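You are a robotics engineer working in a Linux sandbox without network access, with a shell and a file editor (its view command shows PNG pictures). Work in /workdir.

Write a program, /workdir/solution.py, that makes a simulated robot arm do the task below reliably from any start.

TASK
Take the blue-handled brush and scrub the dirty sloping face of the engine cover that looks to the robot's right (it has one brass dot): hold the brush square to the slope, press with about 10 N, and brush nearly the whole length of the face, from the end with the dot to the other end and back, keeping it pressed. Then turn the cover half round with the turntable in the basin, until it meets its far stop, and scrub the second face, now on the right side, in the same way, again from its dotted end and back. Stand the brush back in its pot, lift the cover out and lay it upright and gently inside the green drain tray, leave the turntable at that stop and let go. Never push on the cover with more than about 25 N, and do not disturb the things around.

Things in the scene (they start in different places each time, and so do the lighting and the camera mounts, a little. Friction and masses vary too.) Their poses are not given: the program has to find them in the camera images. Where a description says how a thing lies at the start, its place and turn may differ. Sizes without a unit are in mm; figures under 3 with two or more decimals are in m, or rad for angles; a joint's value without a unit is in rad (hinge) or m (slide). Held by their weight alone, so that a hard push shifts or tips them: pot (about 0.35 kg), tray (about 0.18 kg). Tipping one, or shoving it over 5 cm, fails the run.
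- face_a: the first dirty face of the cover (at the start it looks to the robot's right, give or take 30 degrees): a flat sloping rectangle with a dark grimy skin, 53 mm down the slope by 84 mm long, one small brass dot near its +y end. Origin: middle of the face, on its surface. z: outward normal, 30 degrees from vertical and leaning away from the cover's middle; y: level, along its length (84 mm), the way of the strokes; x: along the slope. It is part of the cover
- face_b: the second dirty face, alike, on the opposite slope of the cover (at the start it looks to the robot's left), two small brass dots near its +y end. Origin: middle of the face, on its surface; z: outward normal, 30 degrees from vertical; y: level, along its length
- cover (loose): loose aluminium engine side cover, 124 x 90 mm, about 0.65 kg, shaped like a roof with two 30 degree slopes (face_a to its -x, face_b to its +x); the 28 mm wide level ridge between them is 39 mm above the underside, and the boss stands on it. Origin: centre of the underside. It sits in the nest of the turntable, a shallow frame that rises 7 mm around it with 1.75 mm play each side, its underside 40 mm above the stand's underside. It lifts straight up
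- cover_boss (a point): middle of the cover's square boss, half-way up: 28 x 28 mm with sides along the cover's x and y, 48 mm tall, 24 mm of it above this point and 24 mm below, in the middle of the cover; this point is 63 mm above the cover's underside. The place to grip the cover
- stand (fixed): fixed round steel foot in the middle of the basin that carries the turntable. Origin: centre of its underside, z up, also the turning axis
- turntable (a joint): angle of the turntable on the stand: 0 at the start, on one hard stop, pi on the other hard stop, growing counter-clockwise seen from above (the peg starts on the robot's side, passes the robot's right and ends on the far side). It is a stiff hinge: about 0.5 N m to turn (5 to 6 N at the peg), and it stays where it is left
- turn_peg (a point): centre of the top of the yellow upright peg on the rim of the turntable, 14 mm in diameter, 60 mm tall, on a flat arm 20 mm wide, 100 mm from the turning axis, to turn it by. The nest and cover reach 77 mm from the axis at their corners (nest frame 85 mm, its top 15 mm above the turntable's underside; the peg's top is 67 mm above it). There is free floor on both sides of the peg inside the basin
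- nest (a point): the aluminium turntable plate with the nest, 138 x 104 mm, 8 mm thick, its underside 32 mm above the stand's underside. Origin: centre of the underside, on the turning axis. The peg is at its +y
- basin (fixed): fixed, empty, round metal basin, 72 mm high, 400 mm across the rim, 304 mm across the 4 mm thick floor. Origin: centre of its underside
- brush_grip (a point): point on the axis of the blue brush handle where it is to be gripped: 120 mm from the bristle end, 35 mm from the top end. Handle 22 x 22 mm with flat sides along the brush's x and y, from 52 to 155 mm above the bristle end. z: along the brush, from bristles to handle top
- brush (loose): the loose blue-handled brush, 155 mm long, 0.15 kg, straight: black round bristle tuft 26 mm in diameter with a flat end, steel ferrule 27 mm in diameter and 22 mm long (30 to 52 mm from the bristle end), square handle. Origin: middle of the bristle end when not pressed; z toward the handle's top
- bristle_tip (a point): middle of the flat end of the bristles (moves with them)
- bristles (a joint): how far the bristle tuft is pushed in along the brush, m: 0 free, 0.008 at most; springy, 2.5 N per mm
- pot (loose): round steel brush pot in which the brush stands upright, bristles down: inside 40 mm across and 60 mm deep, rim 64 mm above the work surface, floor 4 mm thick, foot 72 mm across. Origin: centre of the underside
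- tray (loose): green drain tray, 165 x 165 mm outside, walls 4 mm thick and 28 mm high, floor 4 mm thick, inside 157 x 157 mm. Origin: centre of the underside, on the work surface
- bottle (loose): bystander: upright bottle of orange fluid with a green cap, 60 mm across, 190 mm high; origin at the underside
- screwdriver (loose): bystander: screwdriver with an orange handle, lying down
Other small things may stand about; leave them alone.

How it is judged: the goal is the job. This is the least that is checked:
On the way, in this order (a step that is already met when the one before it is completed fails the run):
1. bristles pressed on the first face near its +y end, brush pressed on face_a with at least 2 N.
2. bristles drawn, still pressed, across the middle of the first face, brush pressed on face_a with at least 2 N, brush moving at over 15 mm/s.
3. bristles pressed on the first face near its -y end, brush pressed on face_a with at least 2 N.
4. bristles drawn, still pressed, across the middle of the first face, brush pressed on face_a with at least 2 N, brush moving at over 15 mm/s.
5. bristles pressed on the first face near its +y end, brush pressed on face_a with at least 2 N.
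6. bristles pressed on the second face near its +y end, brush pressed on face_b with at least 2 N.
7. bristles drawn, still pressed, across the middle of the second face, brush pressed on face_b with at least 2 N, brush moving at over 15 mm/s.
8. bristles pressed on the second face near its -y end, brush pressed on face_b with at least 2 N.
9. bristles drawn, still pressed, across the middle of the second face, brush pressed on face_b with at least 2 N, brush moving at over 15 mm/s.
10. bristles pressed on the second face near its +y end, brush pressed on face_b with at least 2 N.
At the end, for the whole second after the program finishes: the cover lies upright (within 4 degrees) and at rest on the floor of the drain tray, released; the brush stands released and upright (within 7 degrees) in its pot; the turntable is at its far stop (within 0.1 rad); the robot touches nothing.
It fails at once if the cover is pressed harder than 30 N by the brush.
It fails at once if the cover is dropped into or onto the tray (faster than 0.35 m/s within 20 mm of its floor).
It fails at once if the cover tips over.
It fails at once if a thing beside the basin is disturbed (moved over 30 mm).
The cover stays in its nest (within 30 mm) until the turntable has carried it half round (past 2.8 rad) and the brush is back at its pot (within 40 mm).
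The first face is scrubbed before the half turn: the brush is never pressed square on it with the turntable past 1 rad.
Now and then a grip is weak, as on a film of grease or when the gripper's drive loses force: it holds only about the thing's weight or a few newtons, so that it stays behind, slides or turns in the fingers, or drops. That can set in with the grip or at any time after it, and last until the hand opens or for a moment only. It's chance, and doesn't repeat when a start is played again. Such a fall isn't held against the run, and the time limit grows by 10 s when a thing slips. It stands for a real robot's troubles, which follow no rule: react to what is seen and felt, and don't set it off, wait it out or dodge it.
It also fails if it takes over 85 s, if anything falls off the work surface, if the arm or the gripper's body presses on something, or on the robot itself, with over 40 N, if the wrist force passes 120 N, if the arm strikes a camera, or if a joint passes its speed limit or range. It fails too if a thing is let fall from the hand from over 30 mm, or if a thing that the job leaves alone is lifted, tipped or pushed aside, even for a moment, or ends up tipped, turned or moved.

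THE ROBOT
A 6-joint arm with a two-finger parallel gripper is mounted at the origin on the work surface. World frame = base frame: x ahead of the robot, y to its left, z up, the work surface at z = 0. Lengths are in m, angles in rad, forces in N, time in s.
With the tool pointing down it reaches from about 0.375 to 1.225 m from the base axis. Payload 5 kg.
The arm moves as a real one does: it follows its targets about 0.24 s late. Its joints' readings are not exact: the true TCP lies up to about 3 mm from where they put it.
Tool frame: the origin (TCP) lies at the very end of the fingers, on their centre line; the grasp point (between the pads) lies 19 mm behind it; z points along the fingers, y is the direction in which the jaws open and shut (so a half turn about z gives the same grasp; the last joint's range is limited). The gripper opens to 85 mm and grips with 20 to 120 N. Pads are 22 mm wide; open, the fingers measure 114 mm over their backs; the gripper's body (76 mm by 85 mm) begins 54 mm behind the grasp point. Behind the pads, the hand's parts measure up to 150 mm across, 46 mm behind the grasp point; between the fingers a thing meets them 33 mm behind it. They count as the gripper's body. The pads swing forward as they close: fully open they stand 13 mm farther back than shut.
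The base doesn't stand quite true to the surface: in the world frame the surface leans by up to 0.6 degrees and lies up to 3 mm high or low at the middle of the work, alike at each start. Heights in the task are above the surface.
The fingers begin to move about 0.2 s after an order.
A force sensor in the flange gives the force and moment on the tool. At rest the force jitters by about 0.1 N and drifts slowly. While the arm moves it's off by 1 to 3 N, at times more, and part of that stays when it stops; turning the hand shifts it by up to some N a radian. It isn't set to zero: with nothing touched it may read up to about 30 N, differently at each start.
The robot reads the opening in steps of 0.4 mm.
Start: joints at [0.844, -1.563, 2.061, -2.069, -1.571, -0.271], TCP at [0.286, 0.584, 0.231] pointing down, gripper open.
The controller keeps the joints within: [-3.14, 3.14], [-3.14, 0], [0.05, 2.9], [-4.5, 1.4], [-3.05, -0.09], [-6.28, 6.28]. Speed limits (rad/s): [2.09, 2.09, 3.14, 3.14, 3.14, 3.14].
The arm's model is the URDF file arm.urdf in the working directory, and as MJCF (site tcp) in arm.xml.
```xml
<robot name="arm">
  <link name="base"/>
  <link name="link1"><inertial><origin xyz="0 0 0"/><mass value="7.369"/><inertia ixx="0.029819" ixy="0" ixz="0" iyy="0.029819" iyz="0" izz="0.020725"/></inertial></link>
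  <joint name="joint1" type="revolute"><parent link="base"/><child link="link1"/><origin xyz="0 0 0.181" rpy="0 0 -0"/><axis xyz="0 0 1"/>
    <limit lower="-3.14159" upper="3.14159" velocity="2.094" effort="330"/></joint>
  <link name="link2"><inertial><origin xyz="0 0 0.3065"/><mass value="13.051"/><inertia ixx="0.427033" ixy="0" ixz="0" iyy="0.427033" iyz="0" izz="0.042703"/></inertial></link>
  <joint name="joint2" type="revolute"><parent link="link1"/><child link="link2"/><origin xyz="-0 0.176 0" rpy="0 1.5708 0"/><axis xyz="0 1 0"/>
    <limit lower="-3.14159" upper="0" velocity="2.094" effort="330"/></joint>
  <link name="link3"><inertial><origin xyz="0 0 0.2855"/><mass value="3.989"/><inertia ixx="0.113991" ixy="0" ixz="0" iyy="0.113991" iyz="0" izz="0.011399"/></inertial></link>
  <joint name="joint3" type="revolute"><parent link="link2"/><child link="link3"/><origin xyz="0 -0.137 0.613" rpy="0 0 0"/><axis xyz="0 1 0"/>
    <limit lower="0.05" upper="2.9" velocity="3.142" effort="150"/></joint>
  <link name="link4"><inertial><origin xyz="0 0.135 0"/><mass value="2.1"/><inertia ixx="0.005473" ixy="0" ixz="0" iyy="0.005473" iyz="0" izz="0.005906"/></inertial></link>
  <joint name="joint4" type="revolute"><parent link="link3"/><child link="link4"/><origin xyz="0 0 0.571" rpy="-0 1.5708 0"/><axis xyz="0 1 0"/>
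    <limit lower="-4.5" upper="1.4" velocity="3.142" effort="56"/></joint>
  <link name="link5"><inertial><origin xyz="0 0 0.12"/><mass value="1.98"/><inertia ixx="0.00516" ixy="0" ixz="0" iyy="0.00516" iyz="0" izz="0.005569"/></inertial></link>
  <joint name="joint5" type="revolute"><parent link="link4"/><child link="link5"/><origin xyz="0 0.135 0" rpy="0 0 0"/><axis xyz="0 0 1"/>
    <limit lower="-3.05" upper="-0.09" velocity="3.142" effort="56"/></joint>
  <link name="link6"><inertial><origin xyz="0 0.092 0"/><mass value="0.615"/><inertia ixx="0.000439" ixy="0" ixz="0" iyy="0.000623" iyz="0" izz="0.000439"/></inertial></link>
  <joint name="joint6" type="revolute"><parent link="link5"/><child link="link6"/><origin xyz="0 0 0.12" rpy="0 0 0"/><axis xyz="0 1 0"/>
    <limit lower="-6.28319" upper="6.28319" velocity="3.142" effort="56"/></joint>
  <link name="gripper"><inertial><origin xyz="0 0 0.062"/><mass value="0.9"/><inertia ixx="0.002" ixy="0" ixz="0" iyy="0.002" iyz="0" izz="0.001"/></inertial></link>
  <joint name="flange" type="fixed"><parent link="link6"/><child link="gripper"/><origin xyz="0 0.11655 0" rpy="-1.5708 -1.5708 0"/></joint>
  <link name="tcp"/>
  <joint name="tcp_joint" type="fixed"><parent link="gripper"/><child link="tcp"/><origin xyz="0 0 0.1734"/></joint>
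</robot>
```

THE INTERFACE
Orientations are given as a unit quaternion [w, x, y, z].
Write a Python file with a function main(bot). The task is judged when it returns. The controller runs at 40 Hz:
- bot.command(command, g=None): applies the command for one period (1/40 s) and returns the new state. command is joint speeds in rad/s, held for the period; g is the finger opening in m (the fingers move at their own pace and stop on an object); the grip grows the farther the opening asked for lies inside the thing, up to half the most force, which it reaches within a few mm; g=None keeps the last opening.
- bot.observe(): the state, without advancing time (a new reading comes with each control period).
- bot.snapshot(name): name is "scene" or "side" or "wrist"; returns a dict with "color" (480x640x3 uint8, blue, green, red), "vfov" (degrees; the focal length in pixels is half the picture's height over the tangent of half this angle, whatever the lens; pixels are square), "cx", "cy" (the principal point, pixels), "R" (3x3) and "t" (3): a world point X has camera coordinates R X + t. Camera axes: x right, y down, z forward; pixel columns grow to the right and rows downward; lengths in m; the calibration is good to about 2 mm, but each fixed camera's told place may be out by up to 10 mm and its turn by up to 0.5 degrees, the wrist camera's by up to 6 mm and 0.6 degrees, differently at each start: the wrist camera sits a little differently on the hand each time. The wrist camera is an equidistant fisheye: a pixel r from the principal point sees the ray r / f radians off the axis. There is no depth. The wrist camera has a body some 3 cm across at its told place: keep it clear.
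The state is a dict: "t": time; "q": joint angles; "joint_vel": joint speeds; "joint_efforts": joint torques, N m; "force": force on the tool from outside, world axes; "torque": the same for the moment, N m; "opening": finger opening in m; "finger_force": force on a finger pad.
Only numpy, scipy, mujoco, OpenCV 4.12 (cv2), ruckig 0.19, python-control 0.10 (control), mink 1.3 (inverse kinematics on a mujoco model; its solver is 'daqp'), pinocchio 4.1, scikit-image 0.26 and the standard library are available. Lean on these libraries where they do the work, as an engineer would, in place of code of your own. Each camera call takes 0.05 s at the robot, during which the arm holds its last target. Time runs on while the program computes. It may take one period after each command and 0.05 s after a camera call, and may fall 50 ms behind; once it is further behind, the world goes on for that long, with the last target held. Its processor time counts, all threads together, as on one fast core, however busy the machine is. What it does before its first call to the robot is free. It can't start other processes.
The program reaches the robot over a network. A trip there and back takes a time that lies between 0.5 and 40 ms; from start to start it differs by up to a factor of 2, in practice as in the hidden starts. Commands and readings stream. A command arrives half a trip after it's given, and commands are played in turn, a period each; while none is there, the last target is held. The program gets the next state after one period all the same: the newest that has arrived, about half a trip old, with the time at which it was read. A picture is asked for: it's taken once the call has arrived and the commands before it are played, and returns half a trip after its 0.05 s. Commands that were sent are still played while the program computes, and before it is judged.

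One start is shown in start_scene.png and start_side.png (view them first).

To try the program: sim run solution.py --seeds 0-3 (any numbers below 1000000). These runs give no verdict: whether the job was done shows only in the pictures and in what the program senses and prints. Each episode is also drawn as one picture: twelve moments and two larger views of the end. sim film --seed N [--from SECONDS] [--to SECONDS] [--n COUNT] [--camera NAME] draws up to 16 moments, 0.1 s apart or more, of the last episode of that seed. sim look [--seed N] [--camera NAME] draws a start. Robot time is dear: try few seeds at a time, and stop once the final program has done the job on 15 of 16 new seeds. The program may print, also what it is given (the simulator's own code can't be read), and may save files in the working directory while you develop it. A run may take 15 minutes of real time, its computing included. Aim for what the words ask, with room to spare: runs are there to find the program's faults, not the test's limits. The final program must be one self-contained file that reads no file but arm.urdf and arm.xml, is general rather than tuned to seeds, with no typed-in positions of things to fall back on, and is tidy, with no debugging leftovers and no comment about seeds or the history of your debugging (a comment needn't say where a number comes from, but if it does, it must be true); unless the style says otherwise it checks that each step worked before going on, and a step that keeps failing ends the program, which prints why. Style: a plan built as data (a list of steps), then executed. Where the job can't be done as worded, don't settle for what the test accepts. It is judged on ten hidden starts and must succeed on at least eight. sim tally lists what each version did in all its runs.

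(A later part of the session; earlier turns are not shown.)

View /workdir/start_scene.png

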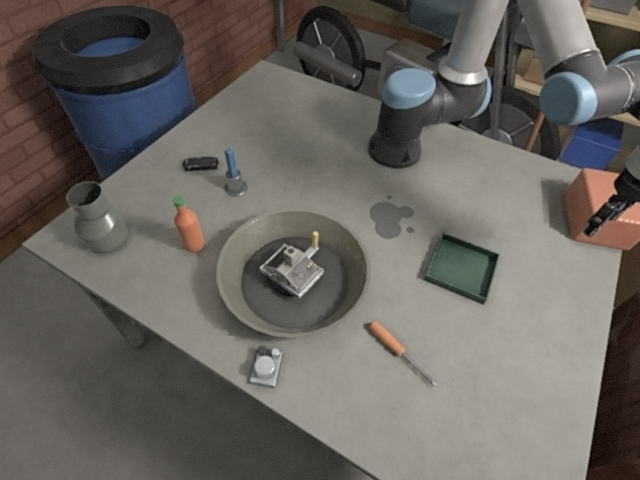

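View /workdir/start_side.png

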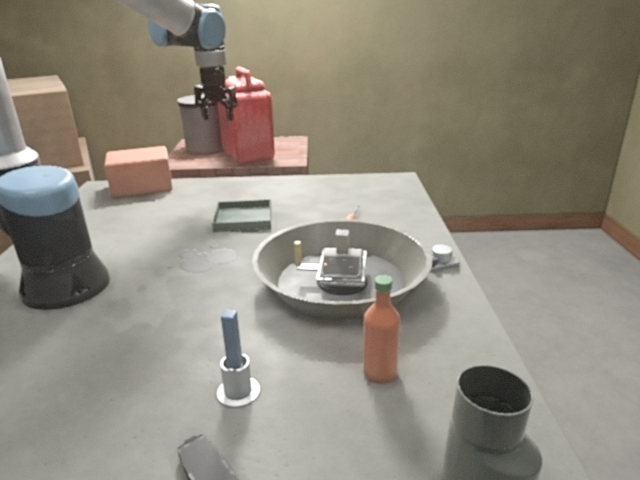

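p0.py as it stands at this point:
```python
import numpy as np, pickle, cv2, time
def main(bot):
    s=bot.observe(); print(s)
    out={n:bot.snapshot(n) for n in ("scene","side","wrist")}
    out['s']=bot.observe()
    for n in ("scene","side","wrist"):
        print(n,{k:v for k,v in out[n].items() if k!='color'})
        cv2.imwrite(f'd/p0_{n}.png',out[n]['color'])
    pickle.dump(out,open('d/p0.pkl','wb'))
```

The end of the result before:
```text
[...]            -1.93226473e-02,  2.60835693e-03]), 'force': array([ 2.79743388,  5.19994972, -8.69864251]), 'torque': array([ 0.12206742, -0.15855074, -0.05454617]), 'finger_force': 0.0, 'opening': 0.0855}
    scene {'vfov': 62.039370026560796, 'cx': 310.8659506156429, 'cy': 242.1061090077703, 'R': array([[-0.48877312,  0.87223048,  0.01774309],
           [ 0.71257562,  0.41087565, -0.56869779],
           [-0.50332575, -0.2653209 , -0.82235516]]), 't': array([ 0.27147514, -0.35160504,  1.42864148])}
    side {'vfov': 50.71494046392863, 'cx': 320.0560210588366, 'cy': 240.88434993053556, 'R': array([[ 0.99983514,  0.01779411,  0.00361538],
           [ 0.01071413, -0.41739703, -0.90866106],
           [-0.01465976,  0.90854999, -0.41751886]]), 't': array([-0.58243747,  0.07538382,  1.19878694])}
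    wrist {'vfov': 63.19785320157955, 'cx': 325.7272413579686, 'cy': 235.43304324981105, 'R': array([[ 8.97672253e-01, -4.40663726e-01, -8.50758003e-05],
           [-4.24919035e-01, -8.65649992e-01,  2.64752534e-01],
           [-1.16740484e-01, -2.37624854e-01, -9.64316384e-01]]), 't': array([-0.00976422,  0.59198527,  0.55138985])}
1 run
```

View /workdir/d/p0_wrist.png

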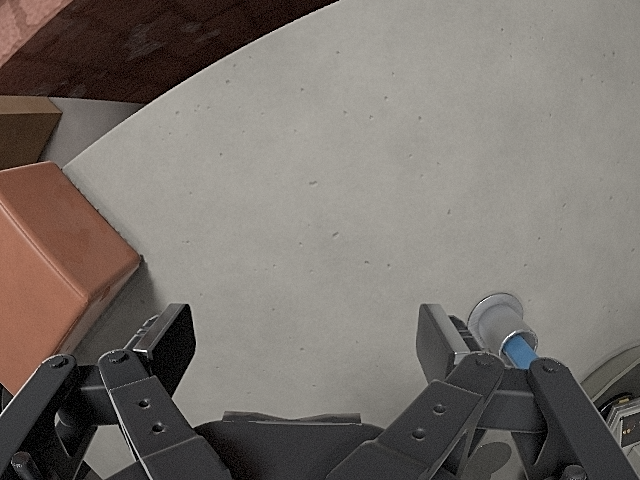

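```bash
cd /workdir; cat > t.py <<'E'
import numpy as np,pickle,mujoco
np.set_printoptions(precision=4,suppress=True)
o=pickle.load(open('d/p0.pkl','rb'))
m=mujoco.MjModel.from_xml_path('arm.xml');d=mujoco.MjData(m)
d.qpos[:]=o['s']['q'];mujoco.mj_kinematics(m,d)
p=d.site_xpos[0];R=d.site_xmat[0].reshape(3,3);print(p,R)
for n in ('scene','side','wrist'):
    c=o[n];C=-c['R'].T@c['t'];print(n,C)
print(R.T@(C-p), R.T@c['R'].T)
def onplane(c,u,v,z):
    f=240/np.tan(np.radians(c['vfov']/2));r=c['R'].T@np.array([(u-c['cx'])/f,(v-c['cy'])/f,1]);C=-c['R'].T@c['t'];return C+r*(z-C[2])/r[2]
for n,u,v,z in [('boss',328,238,.127),('peg',362,227,.103),('pot',455,273,0),('tray',254,188,.02),('bottle',200,272,0),('vase',107,238,0),('carb',258,346,.02),('box',600,215,0),('pot2',226,208,0),('pot3',480,303,0),('tray2',437,284,0),('tray3',490,268,0),('glass',185,195,0)]:print(n,onplane(o['scene'],u,v,z))
E
python3 t.py; ls pics
```

```text
[0.2861 0.5836 0.2313] [[ 0.4402  0.8979  0.    ]
 [ 0.8979 -0.4402  0.    ]
 [ 0.     -0.     -1.    ]]
scene [1.1023 0.2867 0.9701]
side [ 0.5991 -1.0473  0.5711]
wrist [0.3247 0.6392 0.375 ]
[ 0.0669  0.0102 -0.1437] [[-0.0005 -0.9643 -0.2648]
 [ 1.     -0.0005 -0.0002]
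 [ 0.0001 -0.2648  0.9643]]
boss [0.5529 0.0468 0.127 ]
peg [0.4585 0.1031 0.103 ]
pot [0.3976 0.3786 0.    ]
tray [ 0.4286 -0.279   0.02  ]
bottle [ 0.7519 -0.245   0.    ]
vase [ 0.7956 -0.5535  0.    ]
carb [0.8551 0.0192 0.02  ]
box [-0.0376  0.7129  0.    ]
pot2 [ 0.528  -0.3195  0.    ]
pot3 [0.4549 0.4664 0.    ]
tray2 [0.457  0.3459 0.    ]
tray3 [0.3314 0.4609 0.    ]
glass [ 0.5499 -0.4641  0.    ]
look_1.png
look_2.png
look_3.png
look_4.png
look_5.png
look_6.png
```

```bash
cd /workdir; cat > p1.py <<'E'
import numpy as np, pickle, cv2, mujoco, time
from scipy.spatial.transform import Rotation as Rot
M=mujoco.MjModel.from_xml_path('arm.xml');D=mujoco.MjData(M)
def fk(q):
    D.qpos[:]=q;mujoco.mj_kinematics(M,D);return D.site_xpos[0].copy(),D.site_xmat[0].reshape(3,3).copy()
def ik(p,R,q):
    q=q.copy();J=np.zeros((6,6))
    for _ in range(3):
        p0,R0=fk(q);mujoco.mj_comPos(M,D);mujoco.mj_jacSite(M,D,J[:3],J[3:],0)
        q+=np.linalg.solve(J,np.r_[p-p0,cv2.Rodrigues(R@R0.T)[0].ravel()])
    return q
def rot(x): return cv2.Rodrigues(np.array([x[3],x[4],0.]))[0]@cv2.Rodrigues(np.array([0,0,x[5]]))[0]@np.diag([1.,-1,-1])
def proj(c,X):
    f=240/np.tan(np.radians(c['vfov']/2));Y=X@c['R'].T+c['t'];return Y[...,:2]/Y[...,2:]*f+[c['cx'],c['cy']]
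def samp(im,uv): return cv2.remap(im,uv[...,0].astype('f4'),uv[...,1].astype('f4'),cv2.INTER_LINEAR)
def main(bot):
    s=bot.observe();q=s['q'].copy();p,R=fk(q);x=np.r_[p,0,0,np.arctan2(R[1,0],R[0,0])]
    out={n:bot.snapshot(n) for n in ("scene","side","wrist")};out['s']=s;out['v']=[];out['log']=[]
    c=out['scene'];hsv=cv2.cvtColor(c['color'],cv2.COLOR_BGR2HSV)
    gx,gy=np.meshgrid(np.arange(.25,.85,.005),np.arange(-.55,.6,.005))
    def find(lo,hi,zs,k):
        m=cv2.inRange(hsv,lo,hi).astype('f4')/255
        sc=sum(samp(m,proj(c,np.stack([gx,gy,gx*0+z],-1))) for z in zs);sc=cv2.blur(sc,(k,k))-(cv2.blur(sc,(15,15))*2 if k<5 else 0);i=np.argmax(sc);return np.array([gx.flat[i],gy.flat[i]])
    br=find((98,90,60),(115,255,255),np.linspace(.07,.155,6),3);pg=find((16,70,110),(32,255,255),np.linspace(.05,.1,6),3);tr=find((55,50,20),(90,255,255),[.015],31)
    print(br,pg,tr)
    def go(x1,T,g=None,w=.6):
        nonlocal x,q,s
        n=int(T*40);x1=np.array(x1,float)
        for i in range(1,n+1+int(w*40)):
            u=min(i/n,1);u=u**3*(10-15*u+6*u*u);xx=x+(x1-x)*u;qn=ik(xx[:3],rot(xx),q);s=bot.command((qn-q)*40,g);q=qn;out['log'].append((q,s))
        x=x1
    def snap(n):
        c=bot.snapshot('wrist');c['s']=bot.observe();c['n']=n;out['v'].append(c)
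    cc=pg+[.1,0]
    go([*x[:2],.3,0,0,x[5]],.6,w=0)
    for yaw,z in((1.57,.3),(1.57,.19),(0,.19),(-1.57,.19)):
        go([*(cc-.02*np.array([np.cos(yaw),np.sin(yaw)])),z,0,0,yaw],1.8);snap('cover')
    go([*x[:2],.28,0,0,x[5]],.6,w=0)
    go([*br,.28,0,0,0],1.8);snap('brush')
    go([*br,.19,0,0,0],1);snap('brush')
    go([*br,.19,0,0,1.57],1.6);snap('brush')
    go([*br,.28,0,0,1.57],.8,g=.022);snap('brush')
    go([*tr,.28,0,0,1.57],2.4,g=.085);snap('tray')
    pickle.dump(out,open('d/p1_%d.pkl'%int(abs(c['cx'])*1000),'wb'))
E
sim run p1.py --seeds 0-2; ls d
cat > mont.py <<'E'
import pickle,sys,cv2,numpy as np
o=pickle.load(open(sys.argv[1],'rb'));ims=[v['color'] for v in o['v']]
while len(ims)%3:ims.append(ims[0]*0)
cv2.imwrite('m.png',np.vstack([np.hstack(ims[i:i+3]) for i in range(0,len(ims),3)]))
E
python3 mont.py d/p1_310865.pkl
```

View /workdir/m.png

```text
seed 0: ran (23.62 s)
  peaks (forces smoothed over 0.04 s; joint_speed as a share of its limit): {'wrist_N': 1.82, 'joint_speed': 0.96}
  printed:
    [ 0.25 -0.55] [0.45  0.105] [ 0.62  -0.425]
seed 1: ran (23.47 s)
  peaks (forces smoothed over 0.04 s; joint_speed as a share of its limit): {'wrist_N': 1.91, 'joint_speed': 0.69}
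  printed:
    [ 0.525 -0.29 ] [ 0.55  -0.085] [0.49 0.35]
seed 2: ran (23.48 s)
  peaks (forces smoothed over 0.04 s; joint_speed as a share of its limit): {'wrist_N': 1.63, 'joint_speed': 0.66}
  printed:
    [0.43  0.455] [0.515 0.025] [ 0.465 -0.36 ]
seed 0 drawn, picture: /workdir/pics/film_4_0.png
seed 1 drawn, picture: /workdir/pics/film_4_1.png
seed 2 drawn, picture: /workdir/pics/film_4_2.png
3 run
p0.pkl
p0_scene.png
p0_side.png
p0_wrist.png
p1_310865.pkl
```

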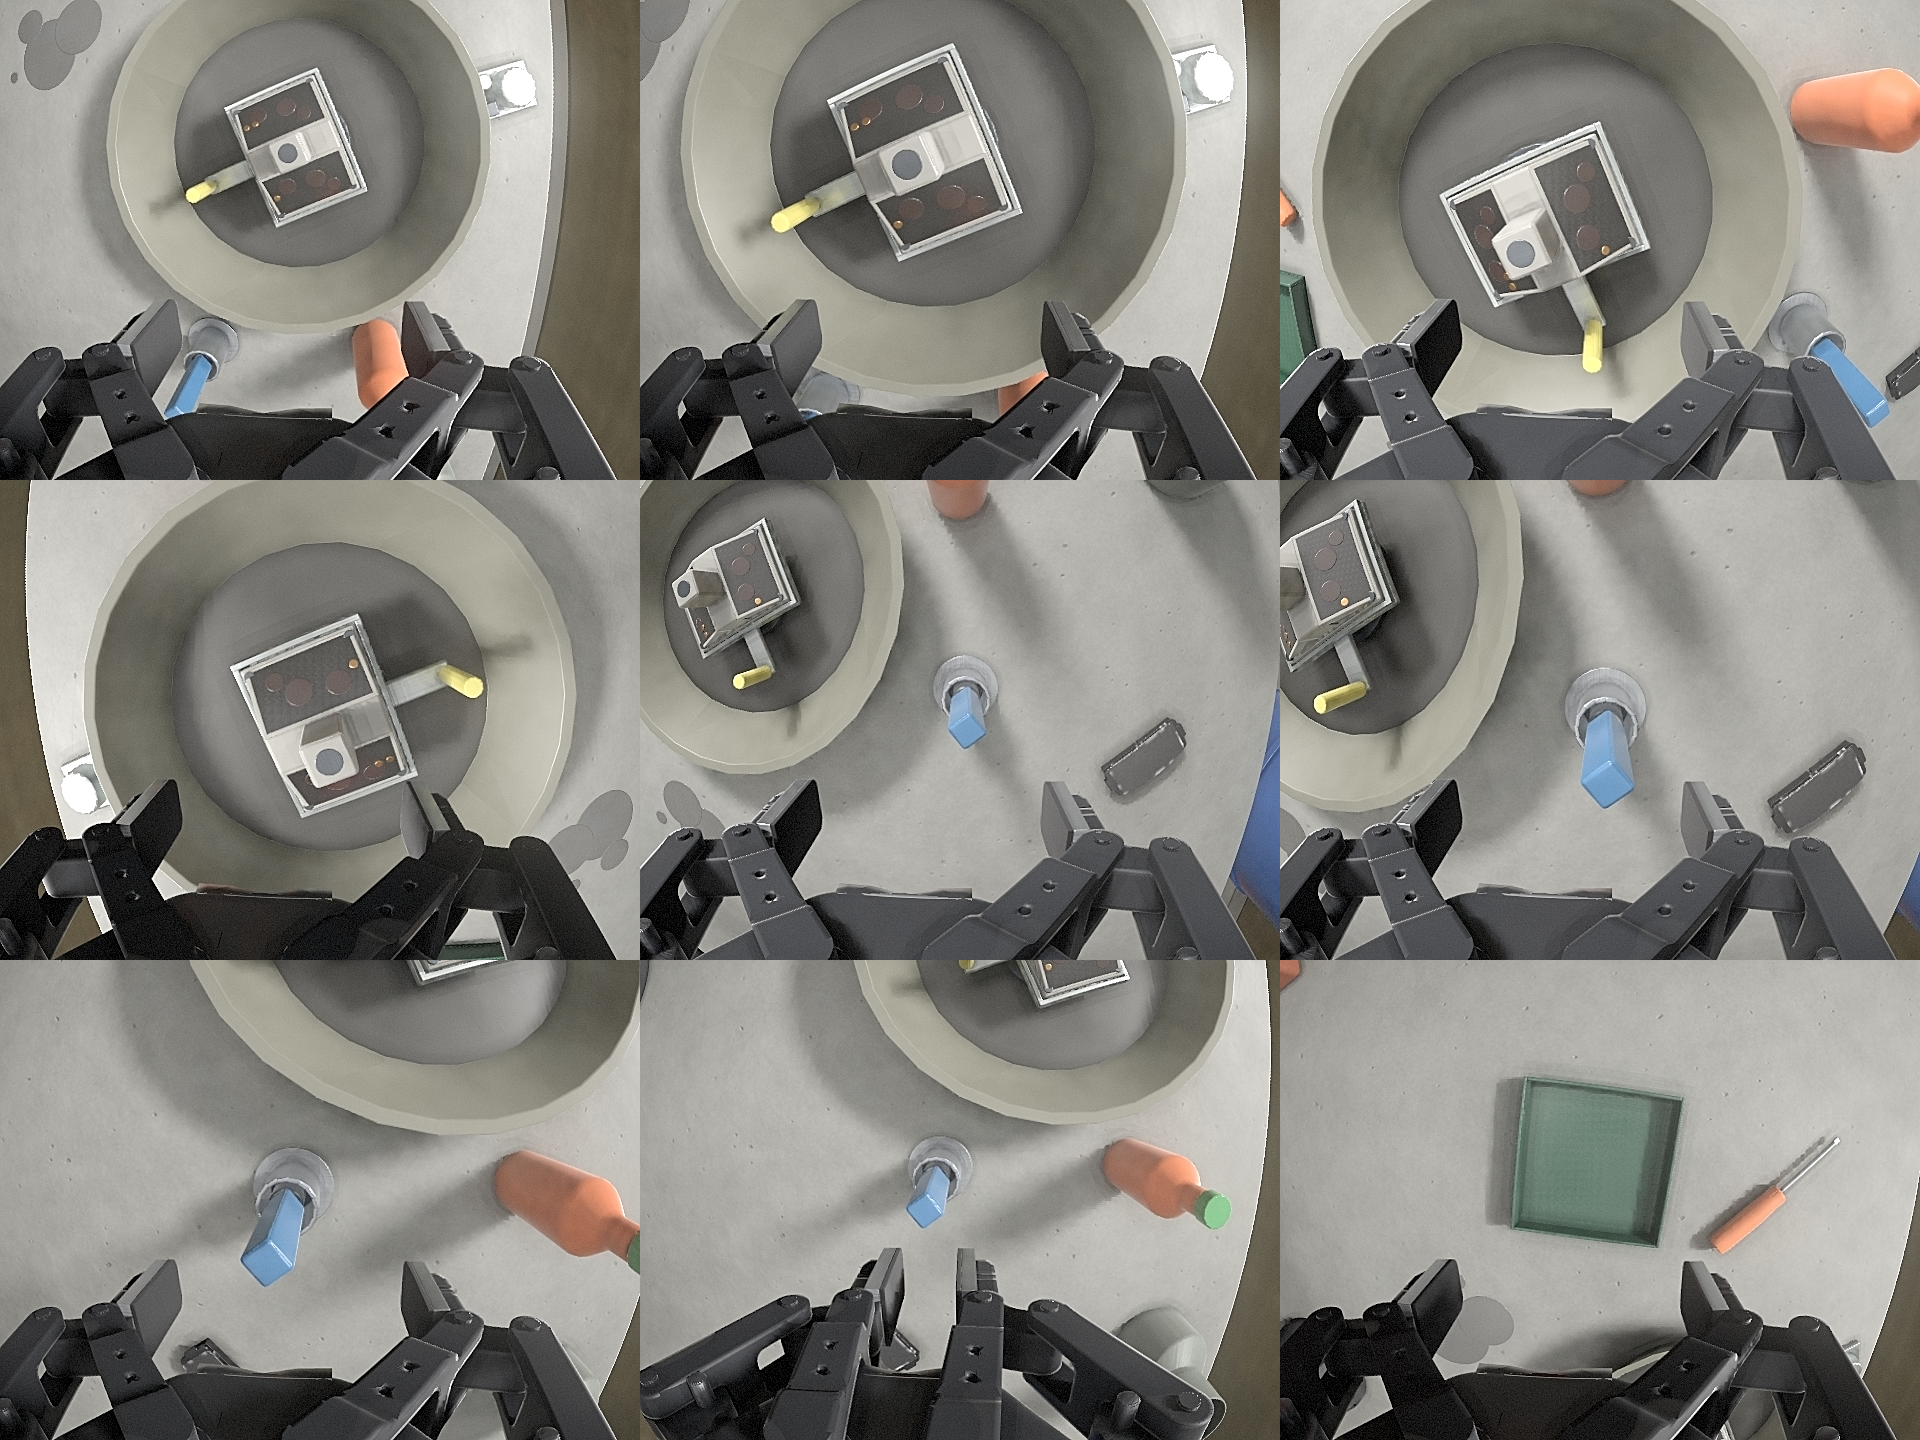

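```bash
cd /workdir; cat > t.py <<'E'
import numpy as np,pickle,cv2
from p1 import *
np.set_printoptions(precision=4,suppress=True,linewidth=160)
o=pickle.load(open('d/p1_310865.pkl','rb'));v=o['v']
z=lambda im,x,y:cv2.resize(im[y:y+240,x:x+280],None,fx=3,fy=3,interpolation=cv2.INTER_CUBIC)
o0=pickle.load(open('d/p0.pkl','rb'))
cv2.imwrite('m.png',np.vstack([np.hstack([z(v[1]['color'],120,30),z(v[5]['color'],190,130)]),np.hstack([z(o0['scene']['color'],220,160),z(o0['side']['color'],220,160)])]))
for c in v:
    p,R=fk(c['s']['q']);C=-c['R'].T@c['t'];print(R.T@(C-p),Rot.from_matrix(R.T@c['R'].T).as_rotvec(),c['s']['force'],c['s']['torque'],c['s']['opening'])
L=o['log'];qt=np.array([l[0] for l in L]);q=np.array([l[1]['q'] for l in L]);t=np.array([l[1]['t'] for l in L])
for i in range(20,125,3):print(round(t[i],3),(fk(qt[i])[0])*1000,fk(q[i])[0]*1000,fk(qt[i-10])[0]*1000,L[i][1]['force'])
for c in v:
    i=np.argmin(abs(t-c['s']['t']+.07));print((fk(qt[i])[0]-fk(c['s']['q'])[0])*1000)
print([ (round(l[1]['t'],2),l[1]['opening']) for l in L if .023<l[1]['opening']<.0848])
E
python3 t.py
```

View /workdir/m.png

View /workdir/pics/film_4_0.png

```text
[ 0.0669  0.0102 -0.1436] [-0.2103 -0.2106  1.5611] [ 2.6976 -2.3811 -2.3666] [-0.0539 -0.0145 -0.0596] 0.0855
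[ 0.0668  0.0102 -0.1436] [-0.2103 -0.2106  1.561 ] [ 2.5957 -2.5765 -1.8091] [-0.0589 -0.0153 -0.0522] 0.0855
[ 0.0668  0.0102 -0.1437] [-0.2103 -0.2105  1.5609] [-5.0451 -5.7746 -2.0712] [-0.0332  0.0489 -0.1095] 0.0855
[ 0.0668  0.0102 -0.1436] [-0.2103 -0.2105  1.5609] [-8.3969  2.6769 -2.0111] [ 0.0382  0.026  -0.1526] 0.0855
[ 0.0668  0.0102 -0.1437] [-0.2103 -0.2106  1.5612] [-5.4798 -5.2835 -2.1916] [-0.0323  0.0684 -0.1034] 0.0855
[ 0.0668  0.0102 -0.1437] [-0.2103 -0.2105  1.5611] [-5.7742 -5.8584 -2.111 ] [-0.0265  0.0595 -0.1164] 0.0855
[ 0.0668  0.0102 -0.1436] [-0.2103 -0.2106  1.5612] [ 2.7207 -2.6445 -2.0723] [-0.0593 -0.0074 -0.0519] 0.0855
[ 0.0668  0.0102 -0.1436] [-0.2103 -0.2106  1.5611] [ 2.8222 -2.9249 -2.5806] [-0.0704 -0.0107 -0.0583] 0.022125
[ 0.0668  0.0102 -0.1437] [-0.2103 -0.2105  1.5611] [ 2.7198 -2.9895 -2.1896] [-0.0499  0.0063 -0.0488] 0.085125
0.708 [286.1296 583.66   298.8978] [286.3197 583.8469 264.4391] [286.1296 583.66   260.3279] [ 0.7554 -4.9223 -3.8281]
0.783 [286.1296 583.66   300.    ] [286.4392 583.997  276.3317] [286.1296 583.66   276.1994] [ 0.8825 -4.7454 -2.5998]
0.858 [286.3767 583.1925 300.    ] [286.4896 584.0523 285.7414] [286.1296 583.66   289.5471] [ 0.2265 -4.9194 -2.1301]
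0.933 [287.9808 580.1563 300.    ] [286.4676 583.9255 291.9376] [286.1296 583.66   297.5628] [ 0.174  -4.5039 -1.9839]
1.008 [291.9703 572.6055 300.    ] [286.5768 583.4119 295.602 ] [286.1296 583.66   299.9534] [ 0.2207 -4.8129 -1.6805]
1.083 [299.0442 559.2168 300.    ] [287.4671 581.495  297.6087] [286.2044 583.5185 300.    ] [-0.0723 -4.0831 -1.8996]
1.158 [309.6056 539.2275 300.    ] [289.8203 576.9752 298.7328] [287.2248 581.5873 300.    ] [-0.6472 -4.1511 -3.0745]
1.233 [323.7942 512.3729 300.    ] [294.3991 568.4648 299.3321] [290.3259 575.7178 300.    ] [-0.4407 -2.9635 -2.2078]
1.308 [341.5197 478.8243 300.    ] [301.8606 554.9579 299.7299] [296.3129 564.3863 300.    ] [-0.694  -2.5702 -0.7028]
1.383 [362.4941 439.1264 300.    ] [312.7104 535.6367 300.0892] [305.6839 546.6499 300.    ] [ 1.1776 -2.1524 -1.4674]
1.458 [386.2651 394.1356 300.    ] [327.058  510.2319 300.4099] [318.6629 522.085  300.    ] [ 0.9792 -1.1431 -3.5905]
1.533 [412.2486 344.9571 300.    ] [344.9793 478.7262 300.6658] [335.2323 490.7243 300.    ] [-0.7302 -2.0431 -1.8401]
1.608 [439.762 292.883 300.   ] [366.1348 441.5957 300.8373] [355.1666 452.9952 300.    ] [-1.195   0.5426 -4.2503]
1.683 [468.0568 239.33   300.    ] [389.9544 399.6359 300.925 ] [378.0644 409.6569 300.    ] [-0.1328 -2.9396 -2.1474]
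1.758 [496.3516 185.777  300.    ] [415.7891 353.7948 300.8421] [403.3821 361.7386 300.    ] [-0.6192 -3.6714 -2.3326]
1.833 [523.8651 133.7029 300.    ] [442.9238 305.2345 300.7414] [430.4661 310.4772 300.    ] [ 1.7683 -2.4458  1.1397]
1.908 [549.8486  84.5244 300.    ] [470.4666 255.1351 300.5245] [458.5863 257.2546 300.    ] [ 2.7607 -2.3141 -0.588 ]
1.983 [573.6196  39.5336 300.    ] [497.6974 204.6768 300.3688] [486.9686 203.536  300.    ] [ 1.0484 -3.6962 -1.7109]
2.058 [594.594   -0.1643 300.    ] [523.9467 155.0173 300.4596] [514.828  150.8072 300.    ] [ 0.5034 -3.4032 -1.9948]
2.133 [612.3195 -33.7129 300.    ] [548.5177 107.3268 300.5977] [541.4013 100.5125 300.    ] [ 0.4021 -1.4248 -2.9184]
2.208 [626.5081 -60.5675 300.    ] [570.8765  62.8502 300.8166] [565.9802  53.9925 300.    ] [ 4.4499 -1.7598 -3.4039]
2.283 [637.0695 -80.5568 300.    ] [590.5525  22.7703 300.8682] [587.9442  12.4216 300.    ] [ 4.9565 -3.8041 -0.5051]
2.358 [644.1434 -93.9455 300.    ] [607.244  -11.9904 300.887 ] [606.7935 -23.254  300.    ] [ 3.0181 -4.2508 -1.4115]
2.433 [ 648.1329 -101.4962  300.    ] [620.8043 -40.7407 300.7589] [622.1815 -52.3787 300.    ] [ 2.3612 -6.1595 -2.3293]
2.508 [ 649.737  -104.5324  300.    ] [631.1723 -63.1841 300.5845] [633.9485 -74.6498 300.    ] [ 2.9177 -3.0905 -1.5984]
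2.583 [ 649.9841 -105.      300.    ] [638.6    -79.4313 300.3338] [642.1538 -90.1798 300.    ] [ 3.5213 -3.1005 -2.4511]
2.658 [ 649.9841 -105.      300.    ] [643.4275 -90.2343 300.1817] [647.1091 -99.5585 300.    ] [ 3.2331 -3.8497 -1.1998]
2.733 [ 649.9841 -105.      300.    ] [646.3156 -96.7368 300.0972] [ 649.411  -103.9154  300.    ] [ 2.472  -3.5975 -2.0278]
2.808 [ 649.9841 -105.      300.    ] [ 647.986  -100.4885  300.056 ] [ 649.9745 -104.9819  300.    ] [ 2.5721 -2.9943 -1.873 ]
2.883 [ 649.9841 -105.      300.    ] [ 648.8859 -102.5579  300.0068] [ 649.9841 -105.      300.    ] [ 2.2262 -2.5961 -2.1218]
2.958 [ 649.9841 -105.      300.    ] [ 649.4113 -103.6814  300.0443] [ 649.9841 -105.      300.    ] [ 1.8712 -2.8464 -2.1929]
3.033 [ 649.9841 -105.      300.    ] [ 649.6779 -104.294   299.9901] [ 649.9841 -105.      300.    ] [ 2.6832 -2.4945 -2.1774]
3.108 [ 649.9841 -105.      300.    ] [ 649.8239 -104.6336  300.0174] [ 649.9841 -105.      300.    ] [ 2.414  -2.6089 -2.3394]
3.183 [ 649.9841 -105.      300.    ] [ 649.8798 -104.8009  299.9799] [ 649.9841 -105.      300.    ] [ 2.4732 -2.3363 -2.209 ]
3.325 [ 649.9841 -105.      299.9253] [ 649.9628 -104.92    299.9828] [ 649.9841 -105.      300.    ] [ 2.3925 -2.4835 -2.1553]
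[ 0.0471 -0.1165 -0.008 ]
[-0.0122  0.0081 -0.0205]
[0.0039 0.0023 0.0161]
[-0.0066  0.0262 -0.0024]
[-0.0073 -0.0568  0.0158]
[ 0.0005 -0.0156 -0.0463]
[ 0.0009 -0.01   -0.002 ]
[-0.023   0.0178  0.0827]
[-0.017   0.0716  0.0169]
[(17.86, 0.08475), (17.88, 0.082125), (17.91, 0.07875), (17.93, 0.075375), (17.96, 0.07200000000000001), (17.98, 0.068625), (18.01, 0.06525), (18.03, 0.0615), (18.06, 0.05775), (18.08, 0.054), (18.11, 0.05025), (18.13, 0.0465), (18.16, 0.04275), (18.18, 0.038625), (18.21, 0.034875), (18.23, 0.03075), (18.26, 0.027), (18.28, 0.02325), (19.35, 0.025500000000000002), (19.38, 0.02925), (19.4, 0.033), (19.43, 0.036375), (19.45, 0.040125), (19.48, 0.043875000000000004), (19.5, 0.047625), (19.52, 0.051375000000000004), (19.55, 0.055125), (19.57, 0.058875000000000004), (19.6, 0.06225), (19.62, 0.066), (19.65, 0.069375), (19.68, 0.073125), (19.7, 0.0765), (19.73, 0.0795), (19.75, 0.082875), (19.77, 0.08475), (19.8, 0.08475)]
```

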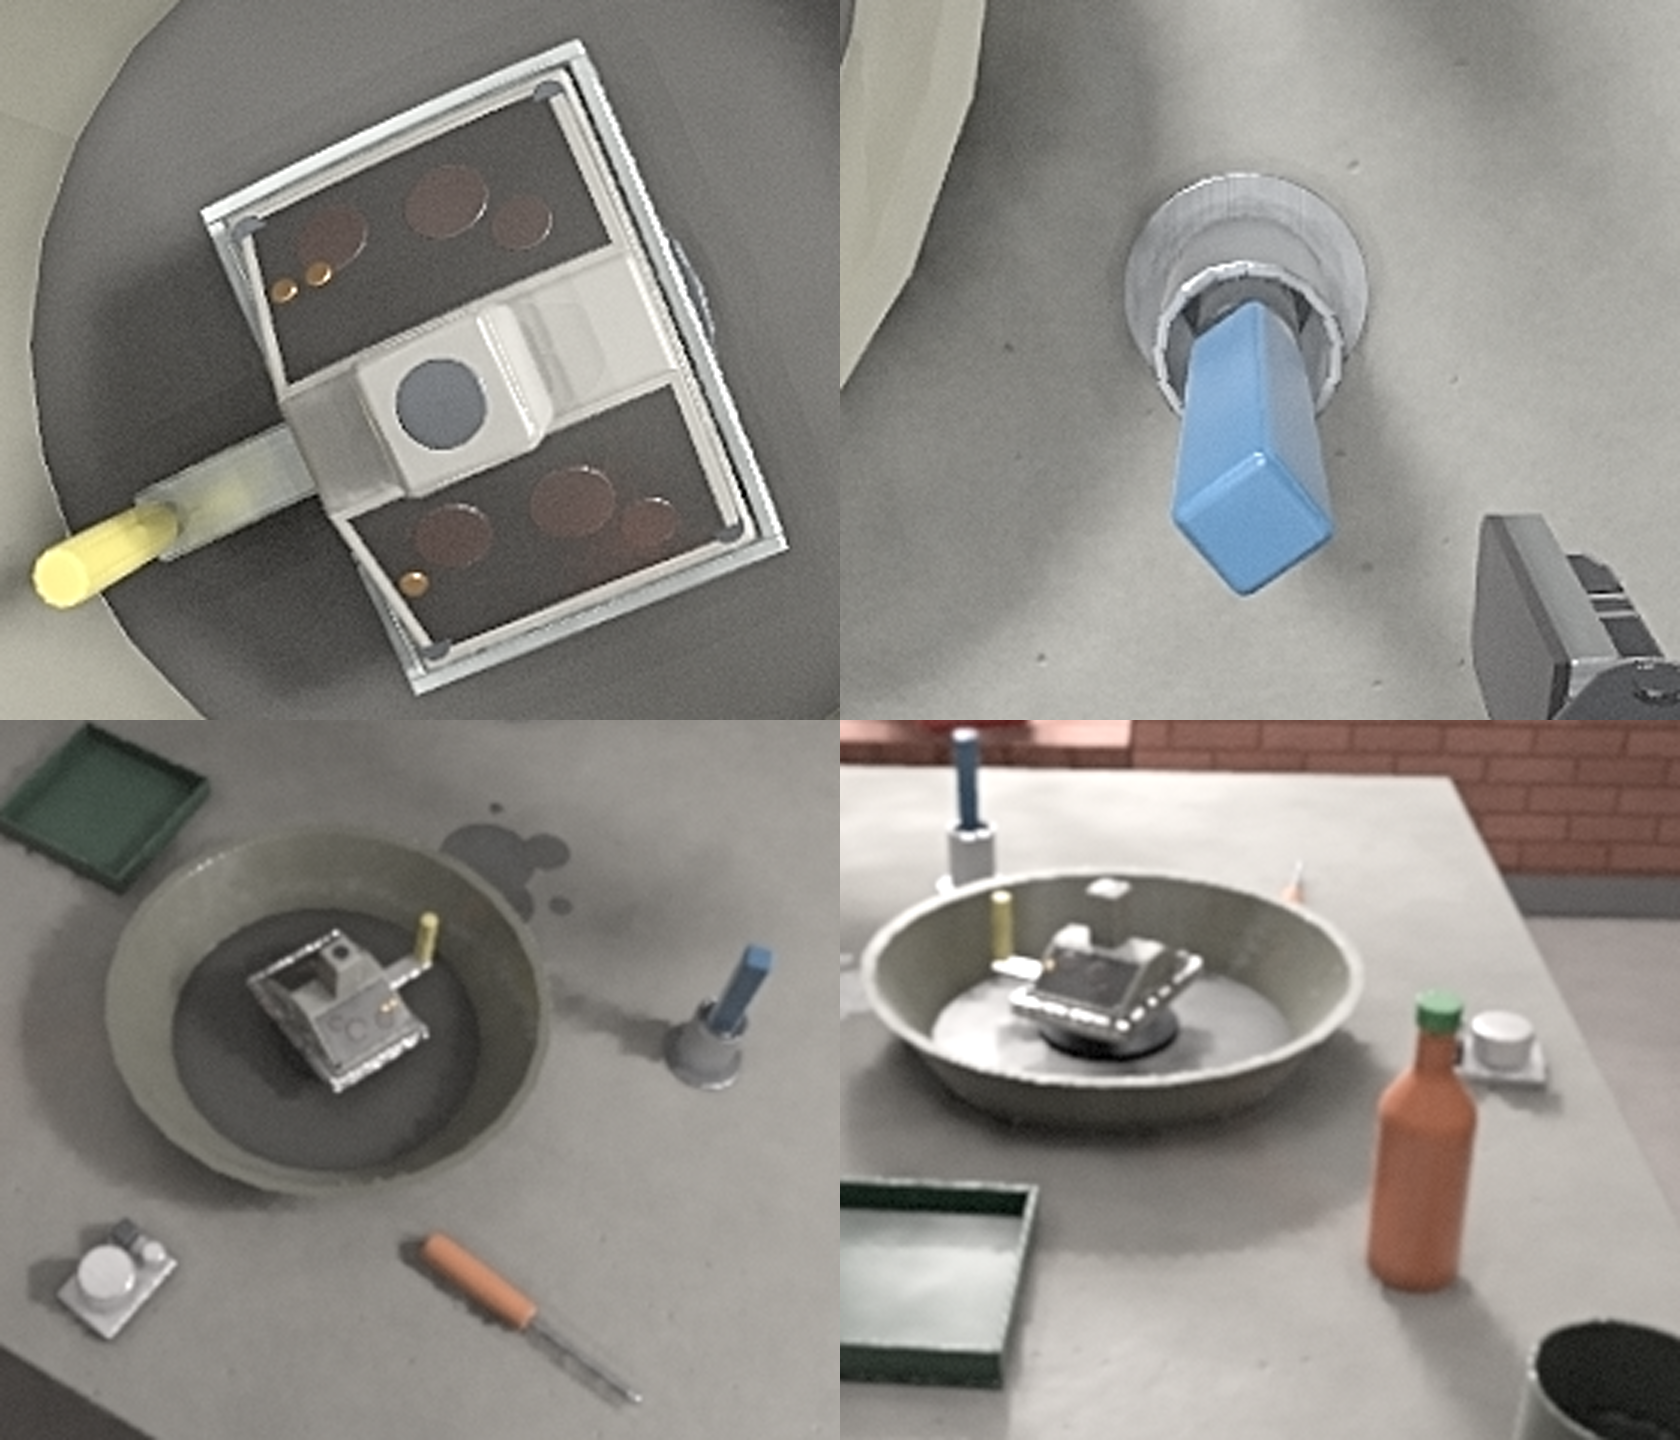

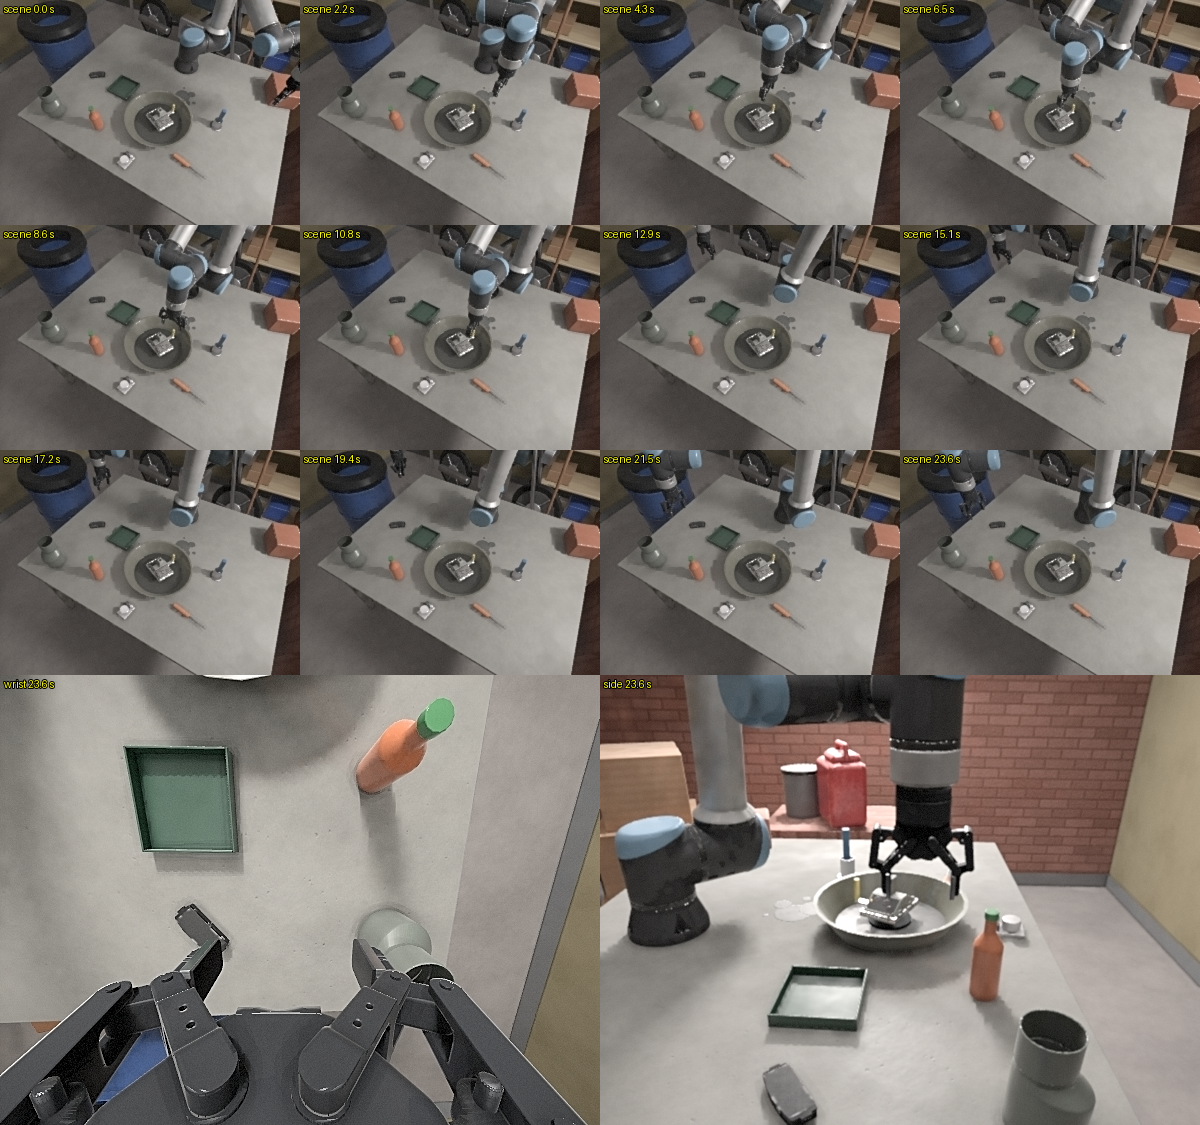

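```bash
cd /workdir; cat > p0.py <<'E'
import numpy as np, pickle
def main(bot):
    out={n:bot.snapshot(n) for n in ("scene","side","wrist")}
    out['s']=bot.observe();k='%06d'%(abs(out['scene']['t'][0])*1e6%1e6);print(k)
    pickle.dump(out,open(f'd/s_{k}.pkl','wb'))
E
sim run p0.py --seeds 0-15 | grep -A3 '^seed.*ran' | grep -v -e peaks -e printed | paste - - ; python3 -c "
import glob,pickle,cv2,numpy as np
O=[pickle.load(open(f,'rb')) for f in sorted(glob.glob('d/s_*.pkl'))]
ims=[np.vstack([o['scene']['color'][130:390,120:560],cv2.resize(o['side']['color'][140:],(440,234))]) for o in O]
cv2.imwrite('m.png',np.vstack([np.hstack(ims[i:i+4]) for i in range(0,16,4)]))
"
```

View /workdir/m.png

```text
seed 0: ran (1.52 s)	    271475
seed 1: ran (1.49 s)	    244807
seed 2: ran (1.49 s)	    290080
seed 3: ran (1.49 s)	    288707
seed 4: ran (1.49 s)	    240124
seed 5: ran (1.49 s)	    305771
seed 6: ran (1.5 s)	    259607
seed 7: ran (1.51 s)	    278511
seed 8: ran (1.49 s)	    278462
seed 9: ran (1.48 s)	    277623
seed 10: ran (1.51 s)	    283195
seed 11: ran (1.49 s)	    281230
seed 12: ran (1.49 s)	    316842
seed 13: ran (1.49 s)	    246553
seed 14: ran (1.48 s)	    282105
seed 15: ran (1.48 s)	    259047
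```

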